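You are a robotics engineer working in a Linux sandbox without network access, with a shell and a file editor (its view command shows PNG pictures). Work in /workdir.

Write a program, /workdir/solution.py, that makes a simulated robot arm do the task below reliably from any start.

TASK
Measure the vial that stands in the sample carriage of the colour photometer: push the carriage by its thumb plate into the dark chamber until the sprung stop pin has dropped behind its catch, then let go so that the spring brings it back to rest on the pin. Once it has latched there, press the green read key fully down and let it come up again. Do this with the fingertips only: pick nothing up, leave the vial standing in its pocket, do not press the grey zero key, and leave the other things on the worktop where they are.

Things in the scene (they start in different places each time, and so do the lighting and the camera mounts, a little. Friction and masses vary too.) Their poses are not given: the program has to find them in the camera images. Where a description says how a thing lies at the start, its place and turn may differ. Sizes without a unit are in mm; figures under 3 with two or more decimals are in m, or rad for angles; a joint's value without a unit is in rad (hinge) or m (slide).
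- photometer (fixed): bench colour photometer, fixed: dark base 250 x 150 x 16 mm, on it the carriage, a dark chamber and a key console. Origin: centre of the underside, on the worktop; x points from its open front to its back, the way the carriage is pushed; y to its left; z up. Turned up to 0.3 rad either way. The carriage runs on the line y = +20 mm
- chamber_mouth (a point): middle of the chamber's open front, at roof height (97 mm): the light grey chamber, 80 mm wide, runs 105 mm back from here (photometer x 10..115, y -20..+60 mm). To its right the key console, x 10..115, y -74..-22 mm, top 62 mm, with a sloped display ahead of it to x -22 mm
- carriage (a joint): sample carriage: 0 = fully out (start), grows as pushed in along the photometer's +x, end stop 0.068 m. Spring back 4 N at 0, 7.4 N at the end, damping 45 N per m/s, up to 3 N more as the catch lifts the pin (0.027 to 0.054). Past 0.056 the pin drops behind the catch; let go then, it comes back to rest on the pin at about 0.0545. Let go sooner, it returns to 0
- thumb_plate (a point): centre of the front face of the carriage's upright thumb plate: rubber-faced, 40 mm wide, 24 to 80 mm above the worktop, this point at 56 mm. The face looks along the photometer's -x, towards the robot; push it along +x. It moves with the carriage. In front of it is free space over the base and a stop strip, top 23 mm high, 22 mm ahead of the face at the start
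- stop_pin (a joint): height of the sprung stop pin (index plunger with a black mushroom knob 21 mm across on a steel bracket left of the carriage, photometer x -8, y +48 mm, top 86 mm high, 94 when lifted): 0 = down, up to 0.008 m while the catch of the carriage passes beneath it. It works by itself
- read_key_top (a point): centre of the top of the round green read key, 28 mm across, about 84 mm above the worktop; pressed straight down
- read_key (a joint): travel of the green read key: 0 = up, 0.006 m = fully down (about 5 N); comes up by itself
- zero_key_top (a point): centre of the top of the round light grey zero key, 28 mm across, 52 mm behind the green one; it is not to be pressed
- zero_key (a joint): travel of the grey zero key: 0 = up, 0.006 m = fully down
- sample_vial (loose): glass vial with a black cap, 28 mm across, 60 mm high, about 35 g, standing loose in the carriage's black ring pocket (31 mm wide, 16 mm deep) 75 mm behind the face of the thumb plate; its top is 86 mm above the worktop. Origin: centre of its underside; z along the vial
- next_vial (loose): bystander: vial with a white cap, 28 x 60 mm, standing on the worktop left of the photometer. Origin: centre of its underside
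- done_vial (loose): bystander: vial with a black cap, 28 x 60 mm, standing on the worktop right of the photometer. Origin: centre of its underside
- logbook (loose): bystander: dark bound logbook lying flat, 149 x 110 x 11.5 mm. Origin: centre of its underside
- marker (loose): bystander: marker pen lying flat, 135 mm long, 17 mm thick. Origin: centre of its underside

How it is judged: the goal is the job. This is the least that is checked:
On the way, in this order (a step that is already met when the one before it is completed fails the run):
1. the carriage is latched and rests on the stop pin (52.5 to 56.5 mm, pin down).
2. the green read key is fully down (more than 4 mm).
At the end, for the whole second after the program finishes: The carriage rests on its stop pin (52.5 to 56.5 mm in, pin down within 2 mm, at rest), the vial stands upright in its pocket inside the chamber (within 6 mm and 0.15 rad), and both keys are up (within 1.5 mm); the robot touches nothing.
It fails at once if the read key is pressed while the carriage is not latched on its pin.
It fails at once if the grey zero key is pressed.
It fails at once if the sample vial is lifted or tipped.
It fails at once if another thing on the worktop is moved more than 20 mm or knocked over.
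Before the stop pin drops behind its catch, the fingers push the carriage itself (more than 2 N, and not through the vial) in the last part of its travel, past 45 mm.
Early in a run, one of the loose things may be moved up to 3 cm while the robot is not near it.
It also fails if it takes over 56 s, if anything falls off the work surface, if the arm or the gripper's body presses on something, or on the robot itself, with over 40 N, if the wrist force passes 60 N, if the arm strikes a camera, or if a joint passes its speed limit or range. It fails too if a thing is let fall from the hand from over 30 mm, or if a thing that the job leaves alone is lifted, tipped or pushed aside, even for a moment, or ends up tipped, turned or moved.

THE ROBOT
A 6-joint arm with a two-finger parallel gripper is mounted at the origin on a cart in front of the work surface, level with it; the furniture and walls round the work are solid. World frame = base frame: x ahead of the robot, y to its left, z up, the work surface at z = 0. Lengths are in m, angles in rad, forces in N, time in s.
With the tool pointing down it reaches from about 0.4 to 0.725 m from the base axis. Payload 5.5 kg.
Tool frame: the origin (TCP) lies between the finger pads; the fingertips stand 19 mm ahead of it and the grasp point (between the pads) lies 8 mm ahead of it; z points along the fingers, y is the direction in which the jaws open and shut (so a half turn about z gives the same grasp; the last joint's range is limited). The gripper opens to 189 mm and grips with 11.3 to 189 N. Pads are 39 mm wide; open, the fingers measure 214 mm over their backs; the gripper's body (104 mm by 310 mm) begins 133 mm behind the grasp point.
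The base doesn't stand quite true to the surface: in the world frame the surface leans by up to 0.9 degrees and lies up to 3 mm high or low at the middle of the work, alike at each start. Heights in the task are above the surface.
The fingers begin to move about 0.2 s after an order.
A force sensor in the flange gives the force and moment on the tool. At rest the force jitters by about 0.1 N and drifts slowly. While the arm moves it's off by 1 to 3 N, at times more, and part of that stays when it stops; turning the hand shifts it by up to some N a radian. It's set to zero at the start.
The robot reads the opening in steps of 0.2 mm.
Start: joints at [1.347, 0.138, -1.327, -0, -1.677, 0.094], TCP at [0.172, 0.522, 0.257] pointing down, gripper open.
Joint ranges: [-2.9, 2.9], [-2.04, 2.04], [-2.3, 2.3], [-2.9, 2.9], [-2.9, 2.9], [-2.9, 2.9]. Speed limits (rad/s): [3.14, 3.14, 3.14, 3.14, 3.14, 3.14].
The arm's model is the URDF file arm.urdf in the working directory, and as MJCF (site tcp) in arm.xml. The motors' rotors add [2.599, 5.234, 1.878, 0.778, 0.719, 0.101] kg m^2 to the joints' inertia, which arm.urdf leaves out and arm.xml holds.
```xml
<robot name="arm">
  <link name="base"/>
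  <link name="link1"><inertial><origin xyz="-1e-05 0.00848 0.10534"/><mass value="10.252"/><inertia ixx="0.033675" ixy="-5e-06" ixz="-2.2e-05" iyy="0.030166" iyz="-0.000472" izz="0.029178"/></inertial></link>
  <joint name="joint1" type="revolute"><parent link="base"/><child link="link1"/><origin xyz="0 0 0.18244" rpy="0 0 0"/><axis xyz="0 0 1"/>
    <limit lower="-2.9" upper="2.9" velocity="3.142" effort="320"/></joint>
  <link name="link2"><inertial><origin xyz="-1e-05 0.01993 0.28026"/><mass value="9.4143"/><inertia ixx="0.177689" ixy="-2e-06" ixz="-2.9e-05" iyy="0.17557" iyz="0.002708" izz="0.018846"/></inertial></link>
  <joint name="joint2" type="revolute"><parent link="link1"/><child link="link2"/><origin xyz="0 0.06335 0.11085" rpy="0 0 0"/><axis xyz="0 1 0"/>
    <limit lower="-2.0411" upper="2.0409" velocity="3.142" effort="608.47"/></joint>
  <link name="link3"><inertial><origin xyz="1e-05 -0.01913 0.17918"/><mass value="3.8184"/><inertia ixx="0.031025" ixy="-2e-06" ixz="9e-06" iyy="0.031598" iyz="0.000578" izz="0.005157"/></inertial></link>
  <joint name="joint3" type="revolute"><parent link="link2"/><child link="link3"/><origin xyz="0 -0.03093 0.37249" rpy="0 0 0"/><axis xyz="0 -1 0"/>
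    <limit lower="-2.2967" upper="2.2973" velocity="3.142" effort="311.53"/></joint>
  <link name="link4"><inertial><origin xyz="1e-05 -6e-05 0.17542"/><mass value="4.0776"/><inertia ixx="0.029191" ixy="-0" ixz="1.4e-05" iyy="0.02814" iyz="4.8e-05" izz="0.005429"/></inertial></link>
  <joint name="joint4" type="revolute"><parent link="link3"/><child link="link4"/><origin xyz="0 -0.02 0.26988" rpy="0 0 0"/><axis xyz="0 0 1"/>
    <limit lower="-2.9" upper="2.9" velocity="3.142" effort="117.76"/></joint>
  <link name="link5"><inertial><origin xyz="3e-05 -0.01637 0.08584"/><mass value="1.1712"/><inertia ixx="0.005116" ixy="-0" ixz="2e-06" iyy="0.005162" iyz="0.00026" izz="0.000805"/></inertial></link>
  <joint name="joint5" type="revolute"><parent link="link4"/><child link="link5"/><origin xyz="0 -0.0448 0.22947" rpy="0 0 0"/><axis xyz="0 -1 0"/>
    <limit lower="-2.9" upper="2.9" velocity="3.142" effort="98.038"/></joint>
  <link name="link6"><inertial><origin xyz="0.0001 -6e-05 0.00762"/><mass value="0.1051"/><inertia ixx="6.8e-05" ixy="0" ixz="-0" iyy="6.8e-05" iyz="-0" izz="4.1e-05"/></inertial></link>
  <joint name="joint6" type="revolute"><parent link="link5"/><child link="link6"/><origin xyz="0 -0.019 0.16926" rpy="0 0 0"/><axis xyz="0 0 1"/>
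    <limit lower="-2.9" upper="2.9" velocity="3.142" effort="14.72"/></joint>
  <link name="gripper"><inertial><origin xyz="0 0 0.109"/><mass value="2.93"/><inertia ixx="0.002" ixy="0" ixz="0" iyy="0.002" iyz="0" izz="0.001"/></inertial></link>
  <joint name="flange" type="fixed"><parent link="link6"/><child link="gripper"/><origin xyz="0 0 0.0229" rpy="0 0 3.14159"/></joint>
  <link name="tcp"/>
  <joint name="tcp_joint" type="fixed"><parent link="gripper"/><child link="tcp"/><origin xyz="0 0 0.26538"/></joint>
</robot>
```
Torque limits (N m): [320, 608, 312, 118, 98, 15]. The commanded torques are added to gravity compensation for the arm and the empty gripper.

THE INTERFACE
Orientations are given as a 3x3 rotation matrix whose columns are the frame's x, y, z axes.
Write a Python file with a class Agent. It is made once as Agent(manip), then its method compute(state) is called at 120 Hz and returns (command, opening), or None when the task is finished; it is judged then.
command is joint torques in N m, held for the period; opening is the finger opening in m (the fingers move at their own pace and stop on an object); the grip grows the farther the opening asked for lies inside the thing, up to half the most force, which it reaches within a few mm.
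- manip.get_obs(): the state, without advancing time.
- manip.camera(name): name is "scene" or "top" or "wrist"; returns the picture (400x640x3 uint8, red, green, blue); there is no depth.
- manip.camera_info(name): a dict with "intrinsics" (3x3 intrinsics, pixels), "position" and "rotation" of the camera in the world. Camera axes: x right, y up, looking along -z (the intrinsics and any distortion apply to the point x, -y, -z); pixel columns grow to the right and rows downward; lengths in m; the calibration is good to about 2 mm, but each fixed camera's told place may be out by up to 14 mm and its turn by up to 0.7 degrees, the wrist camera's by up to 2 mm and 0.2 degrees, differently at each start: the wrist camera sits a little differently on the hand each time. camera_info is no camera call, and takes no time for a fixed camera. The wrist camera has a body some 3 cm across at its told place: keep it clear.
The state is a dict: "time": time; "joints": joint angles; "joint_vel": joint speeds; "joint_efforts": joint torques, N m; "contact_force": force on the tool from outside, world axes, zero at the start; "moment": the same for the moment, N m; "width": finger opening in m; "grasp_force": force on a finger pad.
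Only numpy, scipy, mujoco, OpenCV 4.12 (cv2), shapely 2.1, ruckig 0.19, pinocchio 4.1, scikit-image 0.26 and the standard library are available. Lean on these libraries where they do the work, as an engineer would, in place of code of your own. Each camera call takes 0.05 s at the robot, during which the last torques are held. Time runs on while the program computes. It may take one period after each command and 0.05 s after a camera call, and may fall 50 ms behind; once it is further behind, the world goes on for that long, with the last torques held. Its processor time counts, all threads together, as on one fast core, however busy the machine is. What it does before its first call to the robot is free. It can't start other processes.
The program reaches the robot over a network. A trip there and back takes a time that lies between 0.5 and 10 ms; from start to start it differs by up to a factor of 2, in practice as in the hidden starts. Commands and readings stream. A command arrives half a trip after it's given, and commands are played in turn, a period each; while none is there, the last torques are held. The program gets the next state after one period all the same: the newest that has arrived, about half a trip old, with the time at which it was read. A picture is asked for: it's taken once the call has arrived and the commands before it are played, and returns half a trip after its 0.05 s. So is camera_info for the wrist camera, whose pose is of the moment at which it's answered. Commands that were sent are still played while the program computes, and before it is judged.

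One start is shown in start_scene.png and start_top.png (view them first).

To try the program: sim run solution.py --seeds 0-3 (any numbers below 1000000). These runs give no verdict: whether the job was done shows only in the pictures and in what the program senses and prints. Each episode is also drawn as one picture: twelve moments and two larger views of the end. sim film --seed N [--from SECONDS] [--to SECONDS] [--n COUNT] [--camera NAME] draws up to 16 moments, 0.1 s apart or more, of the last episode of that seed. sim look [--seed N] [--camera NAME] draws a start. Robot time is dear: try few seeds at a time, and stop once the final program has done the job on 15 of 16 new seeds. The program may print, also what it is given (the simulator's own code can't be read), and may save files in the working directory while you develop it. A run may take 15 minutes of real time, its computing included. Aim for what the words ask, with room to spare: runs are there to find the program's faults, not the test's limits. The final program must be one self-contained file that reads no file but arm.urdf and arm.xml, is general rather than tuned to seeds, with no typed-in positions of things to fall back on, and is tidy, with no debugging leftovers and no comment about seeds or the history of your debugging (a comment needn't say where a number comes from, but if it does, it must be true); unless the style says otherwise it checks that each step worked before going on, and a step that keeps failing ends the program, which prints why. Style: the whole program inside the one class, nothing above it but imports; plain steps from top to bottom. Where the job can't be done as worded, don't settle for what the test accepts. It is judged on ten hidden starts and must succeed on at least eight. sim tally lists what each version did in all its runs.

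View /workdir/start_scene.png

View /workdir/start_top.png

```bash
cd /workdir; ls -la; cat arm.xml; sim --help; sim run --help; sim look --help; nproc
```

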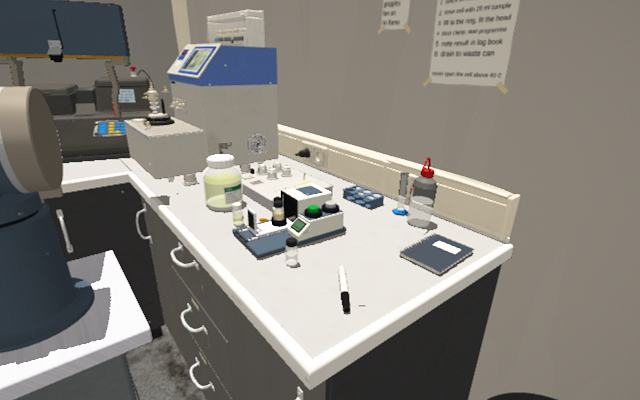

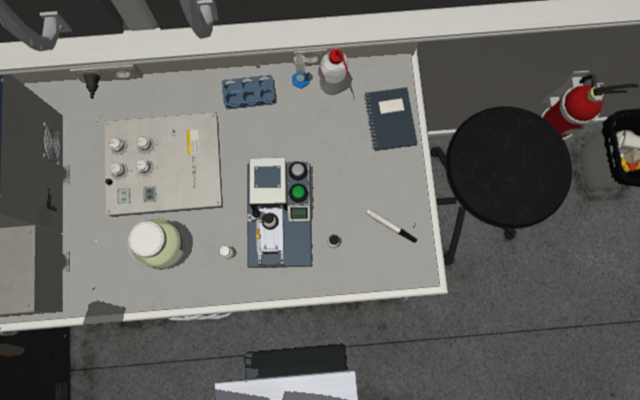

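```text
total 676
drwxr-xr-x  3 agent agent   4096 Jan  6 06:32 .
drwxr-xr-x 23 root  root    4096 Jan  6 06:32 ..
-rw-r--r--  1 agent agent   3053 Jan  1  1970 arm.urdf
-rw-r--r--  1 agent agent   2090 Jan  1  1970 arm.xml
drwxr-xr-x  2 agent agent   4096 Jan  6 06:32 pics
-rw-r--r--  1 agent agent 345447 Jan  1  1970 start_scene.png
-rw-r--r--  1 agent agent 322254 Jan  1  1970 start_top.png
<mujoco model="arm">
  <compiler angle="radian" eulerseq="XYZ"/>
  <worldbody>
    <body name="link1" pos="0 0 0.18244" euler="0 0 0">
      <joint name="joint1" axis="0 0 1" range="-2.9 2.9" armature="2.6"/>
      <inertial pos="-1e-05 0.00848 0.10534" mass="10.252" fullinertia="0.033675 0.030166 0.029178 -5e-06 -2.2e-05 -0.000472"/>
      <body name="link2" pos="0 0.06335 0.11085" euler="0 0 0">
        <joint name="joint2" axis="0 1 0" range="-2.0411 2.0409" armature="5.23"/>
        <inertial pos="-1e-05 0.01993 0.28026" mass="9.4143" fullinertia="0.177689 0.17557 0.018846 -2e-06 -2.9e-05 0.002708"/>
        <body name="link3" pos="0 -0.03093 0.37249" euler="0 0 0">
          <joint name="joint3" axis="0 -1 0" range="-2.2967 2.2973" armature="1.88"/>
          <inertial pos="1e-05 -0.01913 0.17918" mass="3.8184" fullinertia="0.031025 0.031598 0.005157 -2e-06 9e-06 0.000578"/>
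          <body name="link4" pos="0 -0.02 0.26988" euler="0 0 0">
            <joint name="joint4" axis="0 0 1" range="-2.9 2.9" armature="0.778"/>
            <inertial pos="1e-05 -6e-05 0.17542" mass="4.0776" fullinertia="0.029191 0.02814 0.005429 -0 1.4e-05 4.8e-05"/>
            <body name="link5" pos="0 -0.0448 0.22947" euler="0 0 0">
              <joint name="joint5" axis="0 -1 0" range="-2.9 2.9" armature="0.719"/>
              <inertial pos="3e-05 -0.01637 0.08584" mass="1.1712" fullinertia="0.005116 0.005162 0.000805 -0 2e-06 0.00026"/>
              <body name="link6" pos="0 -0.019 0.16926" euler="0 0 0">
                <joint name="joint6" axis="0 0 1" range="-2.9 2.9" armature="0.101"/>
                <inertial pos="0.0001 -6e-05 0.00762" mass="0.1051" fullinertia="6.8e-05 6.8e-05 4.1e-05 0 -0 -0"/>
                <body name="gripper" pos="0 0 0.0229" euler="0 0 3.14159">
                  <inertial pos="0 0 0.109" mass="2.93" diaginertia="0.002 0.002 0.001"/>
                  <site name="tcp" pos="0 0 0.26538"/>
                </body>
              </body>
            </body>
          </body>
        </body>
      </body>
    </body>
  </worldbody>
</mujoco>usage: sim [-h] {run,look,film,tally} ...

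positional arguments:
  {run,look,film,tally}

options:
  -h, --help            show this help message and exit
usage: sim run [-h] [--seeds SEEDS] [--film] program

positional arguments:
  program

options:
  -h, --help     show this help message and exit
  --seeds SEEDS
  --film
usage: sim look [-h] [--seed SEED] [--camera CAMERA]

options:
  -h, --help       show this help message and exit
  --seed SEED
  --camera CAMERA
4
```

```bash
cd /workdir; for s in 0 1 2 3 4 5; do sim look --seed $s --camera top; done; sim look --seed 0 --camera wrist; sim look --seed 1; ls pics; python -c "import mujoco,sys;print(mujoco.__version__,sys.version)"
```

```text
picture: /workdir/pics/look_1.png
picture: /workdir/pics/look_2.png
picture: /workdir/pics/look_3.png
picture: /workdir/pics/look_4.png
picture: /workdir/pics/look_5.png
picture: /workdir/pics/look_6.png
picture: /workdir/pics/look_7.png
picture: /workdir/pics/look_8.png
look_1.png
look_2.png
look_3.png
look_4.png
look_5.png
look_6.png
look_7.png
look_8.png
3.10.0 3.13.15 (main, Aug  5 2026, 12:25:43) [GCC 15.3.0]
```

```bash
cd /workdir; python -c "
import cv2,numpy as np
I=[cv2.imread(f'pics/look_{i}.png') for i in range(1,9)]
print([i.shape for i in I])
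cv2.imwrite('m.png',np.vstack([np.hstack(I[k:k+2]) for k in (0,2,4,6)]))"
```

View /workdir/m.png

```text
[(400, 640, 3), (400, 640, 3), (400, 640, 3), (400, 640, 3), (400, 640, 3), (400, 640, 3), (400, 640, 3), (400, 640, 3)]
```

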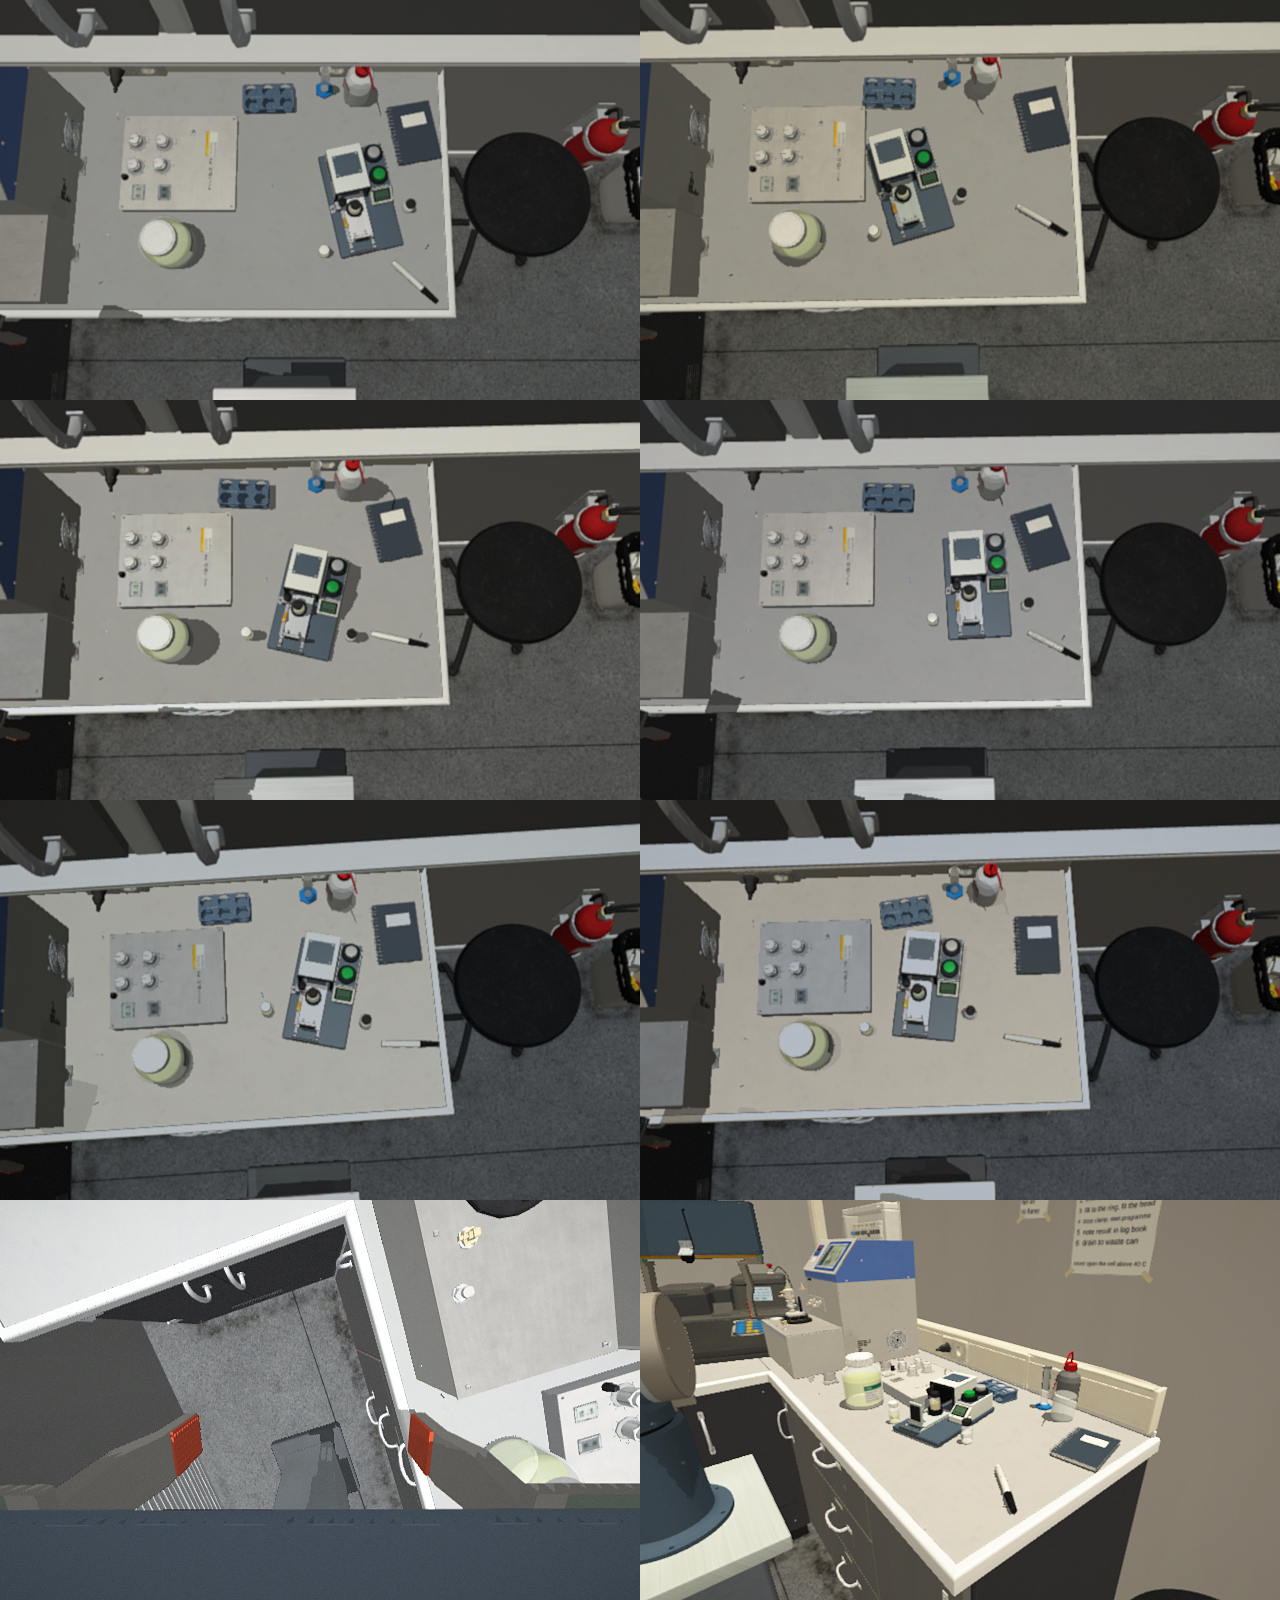

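```bash
cd /workdir; mkdir -p dev; cat > dev/p0.py <<'E'
import numpy as np, cv2, mujoco
np.set_printoptions(precision=4,suppress=True)
class Agent:
    def __init__(s,m):
        s.m=m; s.k=0
        st=m.get_obs(); print(st); s.q=np.array(st['joints'])
        mo=mujoco.MjModel.from_xml_path('arm.xml'); d=mujoco.MjData(mo); d.qpos[:]=s.q; mujoco.mj_forward(mo,d)
        R=d.site_xmat[0].reshape(3,3);p=d.site_xpos[0]; print(p,R)
        for c in ('top','scene','wrist'):
            i=m.camera_info(c); print(c,i)
        print(R.T@(i['position']-p), R.T@i['rotation'])
    def compute(s,st):
        s.k+=1
        if s.k%30==0: print(st['time'],st['width'],st['grasp_force'],st['joints']-s.q,st['joint_vel'],st['contact_force'])
        if s.k>330:
            for c in ('top','scene','wrist'): cv2.imwrite(f'dev/p0_{c}.png',s.m.camera(c)[...,::-1])
            return None
        return np.array([800,1200,800,200,200,30])*(s.q-st['joints'])-np.array([80,120,60,15,15,2])*st['joint_vel'],0.0
E
sim run dev/p0.py --seeds 0
```

```text
seed 0: ran (4.23 s)
  peaks (forces smoothed over 0.04 s; joint_speed as a share of its limit): {'wrist_N': 0.21, 'joint_speed': 0.0}
  printed:
    {'time': 0.0, 'joints': array([ 1.3466,  0.138 , -1.3278,  0.0001, -1.6767,  0.0936]), 'joint_vel': array([ 0.0004, -0.0002, -0.0007, -0.0003, -0.0006, -0.    ]), 'joint_efforts': array([ -0.2585, -52.9774,  44.3308,  -2.6368,   0.1257,   0.0064]), 'contact_force': array([0., 0., 0.]), 'moment': array([-0.    , -0.0005,  0.0003]), 'grasp_force': 0.0, 'width': 0.188595}
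    [0.1717 0.5223 0.257 ] [[ 0.3125  0.9499 -0.0003]
     [ 0.9499 -0.3125 -0.0009]
     [-0.0009 -0.     -1.    ]]
    top {'intrinsics': array([[586.4868,   0.    , 312.4597],
           [  0.    , 586.4868, 193.6569],
           [  0.    ,   0.    ,   1.    ]]), 'position': array([ 0.3176, -0.0432,  1.3725]), 'rotation': array([[-0.01  ,  0.9796, -0.2009],
           [-0.9999, -0.0071,  0.0151],
           [ 0.0134,  0.2011,  0.9795]])}
    scene {'intrinsics': array([[353.7259,   0.    , 325.0735],
           [  0.    , 353.7259, 202.8725],
           [  0.    ,   0.    ,   1.    ]]), 'position': array([ 0.0834, -0.6973,  0.4311]), 'rotation': array([[ 0.7782,  0.2803, -0.562 ],
           [-0.6272,  0.3008, -0.7184],
           [-0.0323,  0.9116,  0.4099]])}
    wrist {'intrinsics': array([[284.6681,   0.    , 319.4464],
           [  0.    , 284.6681, 200.7544],
           [  0.    ,   0.    ,   1.    ]]), 'position': array([0.2139, 0.6058, 0.4815]), 'rotation': array([[ 0.9502,  0.3016,  0.0788],
           [-0.3117,  0.9193,  0.2402],
           [ 0.    , -0.2528,  0.9675]])}
    [ 0.0923  0.0139 -0.2245] [[ 0.0008  0.9678  0.2519]
     [ 1.     -0.0008 -0.0003]
     [-0.0001  0.2519 -0.9678]]
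    0.25 0.18513 0.0 [ 0. -0.  0. -0.  0.  0.] [ 0.0001  0.0004 -0.0006  0.0003  0.0003  0.0001] [-0.2027 -0.2523  0.3092]
    0.5 0.116655 0.0 [ 0.  0.  0. -0. -0.  0.] [ 0.0001  0.     -0.0003  0.      0.0002  0.0002] [-0.0928 -0.1353  0.1478]
    0.75 0.04158 0.0 [ 0. -0.  0. -0.  0.  0.] [-0.0003  0.0002  0.0001  0.0004 -0.0008  0.    ] [0.0567 0.0266 0.4487]
    1.0 0.000495 0.0 [ 0. -0.  0. -0. -0.  0.] [-0.0001  0.0003 -0.0006  0.0003  0.0003 -0.0005] [ 0.0269 -0.085   0.0701]
    1.25 0.000495 0.0 [ 0. -0. -0. -0.  0.  0.] [-0.0001 -0.0009  0.0001  0.0002  0.     -0.0002] [-0.0102 -0.0994  0.0904]
    1.5 0.000495 0.0 [ 0. -0. -0. -0.  0.  0.] [-0.0001  0.0003 -0.     -0.0006 -0.0006  0.0002] [-0.1063 -0.1053  0.1404]
    1.75 0.000495 0.0 [ 0. -0.  0. -0.  0.  0.] [-0.0001  0.0001 -0.0003 -0.0008 -0.0004 -0.0006] [ 0.4823 -0.0357 -0.0745]
    2.0 0.000495 0.0 [ 0. -0.  0. -0.  0.  0.] [ 0.0001 -0.0007  0.     -0.0004  0.      0.0001] [ 0.0998 -0.2672  0.3705]
    2.25 0.000495 0.0 [ 0.  0. -0. -0.  0.  0.] [-0.0007  0.0005 -0.0003 -0.0006 -0.      0.    ] [-0.0185  0.1075 -0.0569]
    2.5 0.000495 0.0 [ 0. -0. -0. -0.  0.  0.] [-0.0003  0.      0.0004  0.0002 -0.0005  0.0002] [ 0.0338 -0.0631  0.3653]
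    2.75 0.000495 0.0 [ 0. -0.  0. -0.  0.  0.] [-0.0006 -0.     -0.      0.0001 -0.     -0.0005] [-0.1546 -0.0073  0.1007]
seed 0 drawn, picture: /workdir/pics/film_1_0.png
1 run
```

View /workdir/pics/film_1_0.png

View /workdir/dev/p0_wrist.png

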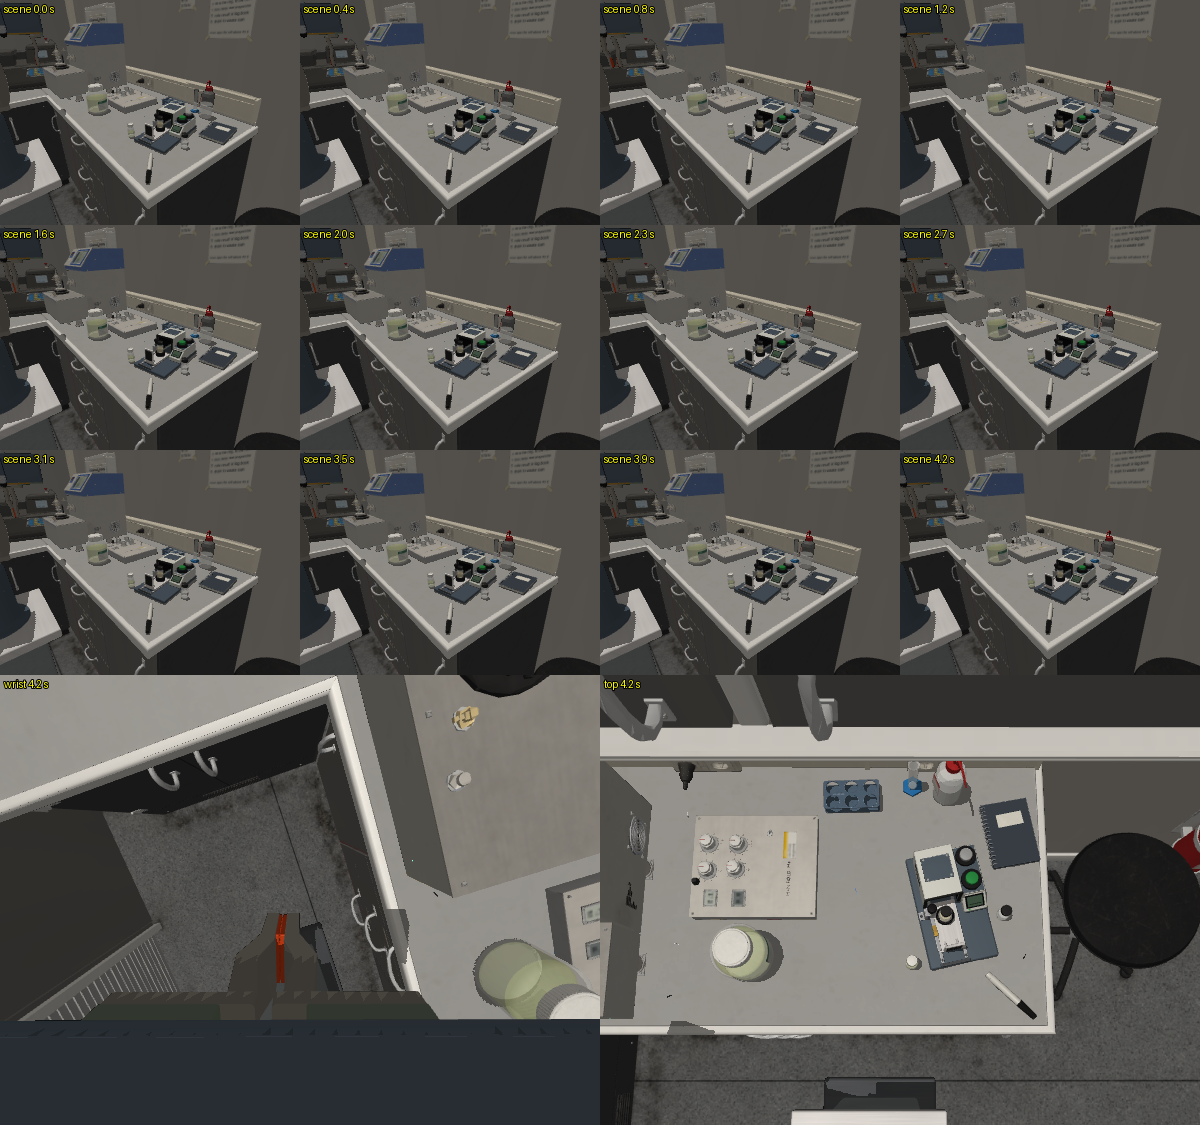

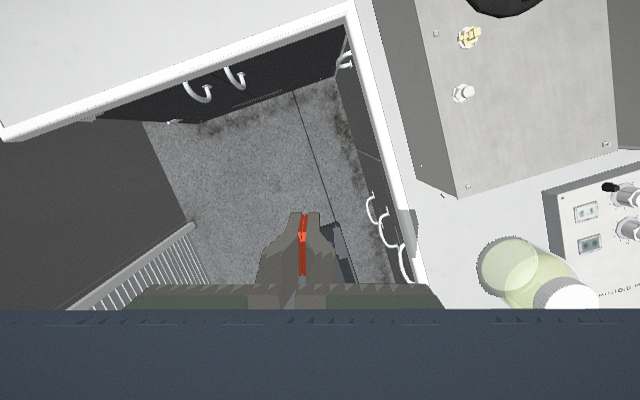

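```bash
cd /workdir; cat > dev/p1.py <<'E'
import numpy as np, cv2, mujoco, ruckig, pickle, time
from scipy.spatial.transform import Rotation as Rot
np.set_printoptions(precision=4,suppress=True)
class Agent:
    DT=1/120
    def __init__(s,m):
        s.mo=mujoco.MjModel.from_xml_path('arm.xml'); s.d=mujoco.MjData(s.mo)
        s.m=m; s.st=m.get_obs(); s.q=np.array(s.st['joints']); s.v=np.zeros(6); s.I=np.zeros(6); s.open=0.189
        s.g=s.run(); s.log=[]; s.pics=[]
    def compute(s,st):
        s.st=st
        return next(s.g,None)
    def fk(s,q):
        s.d.qpos[:]=q; mujoco.mj_kinematics(s.mo,s.d); mujoco.mj_comPos(s.mo,s.d)
        return s.d.site_xpos[0].copy(), s.d.site_xmat[0].reshape(3,3).copy()
    def ik(s,p,R):
        q=s.q.copy(); J=np.zeros((6,6))
        for _ in range(2):
            p0,R0=s.fk(q); mujoco.mj_jacSite(s.mo,s.d,J[:3],J[3:],0)
            q+=np.linalg.solve(J,np.r_[p-p0,Rot.from_matrix(R@R0.T).as_rotvec()])
        return q
    def servo(s,q):
        v=(q-s.q)/s.DT; a=(v-s.v)/s.DT; e=s.q-s.st['joints']; ev=s.v-s.st['joint_vel']
        s.log.append(np.r_[s.st['time'],s.q,s.st['joints'],s.st['joint_vel'],s.st['contact_force'],s.fk(s.q)[0],s.fk(s.st['joints'])[0],s.I,s.st['joint_efforts']])
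        s.q,s.v=q,v
        s.d.qpos[:]=s.st['joints']; s.d.qvel[:]=s.st['joint_vel']; mujoco.mj_forward(s.mo,s.d)
        w=22.
        s.I+=e*s.DT
        acc=a+w*w*(e+4*s.I)+1.7*w*ev
        tau=np.zeros(6); mujoco.mj_mulM(s.mo,s.d,tau,acc)
        b=s.d.qfrc_bias.copy(); s.d.qvel[:]=0; mujoco.mj_forward(s.mo,s.d)
        return tau+b-s.d.qfrc_bias, s.open
    def hold(s,t):
        for _ in range(int(t/s.DT)): yield s.servo(s.q)
    def move(s,p,R,speed):
        p0,R0=s.fk(s.q); rv=Rot.from_matrix(R@R0.T).as_rotvec()
        L=max(np.linalg.norm(p-p0),0.3*np.linalg.norm(rv),1e-6)
        i=ruckig.InputParameter(1); i.target_position=[L]; i.current_position=[0]; i.max_velocity=[speed]; i.max_acceleration=[0.8]; i.max_jerk=[4]
        tr=ruckig.Trajectory(1); ruckig.Ruckig(1).calculate(i,tr)
        for t in np.arange(s.DT,tr.duration+s.DT,s.DT):
            u=tr.at_time(min(t,tr.duration))[0][0]/L
            yield s.servo(s.ik(p0+u*(p-p0),Rot.from_rotvec(u*rv).as_matrix()@R0))
    def snap(s,*names):
        yield from s.hold(0.4)
        for n in names:
            im=s.m.camera(n); info=s.m.camera_info(n); s.pics.append((n,im,info,s.fk(s.st['joints'])))
            yield from s.hold(0.15)
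    def down(s,yaw): return Rot.from_euler('z',yaw).as_matrix()@np.diag([1.,-1,-1])
    def run(s):
        yield from s.snap('top','scene')
        n,im,info,_=s.pics[0]
        hsv=cv2.cvtColor(im,cv2.COLOR_RGB2HSV); m=cv2.inRange(hsv,(50,130,50),(85,255,255))
        k,l,stt,c=cv2.connectedComponentsWithStats(m); j=1+np.argmax(stt[1:,4])
        r=info['rotation']@(np.linalg.solve(info['intrinsics'],[*c[j],1])*[1,-1,-1]); key=info['position']+r*(0.084-info['position'][2])/r[2]
        print(key,stt[1:,4])
        yield from s.move(np.array([key[0]-0.14,key[1]+0.045,0.257]),s.down(0),0.35)
        yield from s.snap('wrist')
        yield from s.move(np.array([key[0]-0.14,key[1]+0.045,0.18]),s.down(0),0.2)
        yield from s.snap('wrist')
        yield from s.move(np.array([key[0]-0.03,key[1]+0.0,0.18]),s.down(0),0.2)
        yield from s.snap('wrist')
        s.open=0
        yield from s.move(np.array([key[0]-0.19,key[1]-0.03,0.16]),s.down(0),0.2)
        yield from s.snap('wrist','scene')
        yield from s.move(np.array([key[0]-0.19,key[1]+0.1,0.16]),s.down(0),0.2)
        yield from s.snap('wrist')
        yield from s.move(np.array([0.42,-0.25,0.22]),s.down(0.85),0.2)
        yield from s.snap('scene')
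        yield from s.move(np.array([0.42,-0.25,0.22]),s.down(-0.72),0.3)
        yield from s.snap('scene')
        pickle.dump((s.pics,np.array(s.log)),open(f'dev/p1_{key[1]*1000:.0f}.pkl','wb'))
E
sim run dev/p1.py --seeds 0-1; ls dev
```

```text
seed 0: ran (17.62 s)
  peaks (forces smoothed over 0.04 s; joint_speed as a share of its limit): {'wrist_N': 5.69, 'joint_speed': 0.33}
  printed:
    [ 0.628  -0.2136  0.084 ] [138]
seed 1: ran (17.48 s)
  peaks (forces smoothed over 0.04 s; joint_speed as a share of its limit): {'wrist_N': 4.92, 'joint_speed': 0.33}
  printed:
    [ 0.623  -0.0052  0.084 ] [137]
seed 0 drawn, picture: /workdir/pics/film_3_0.png
seed 1 drawn, picture: /workdir/pics/film_3_1.png
2 run
p0.py
p0_scene.png
p0_top.png
p0_wrist.png
p1.py
p1_-214.pkl
p1_-5.pkl
```

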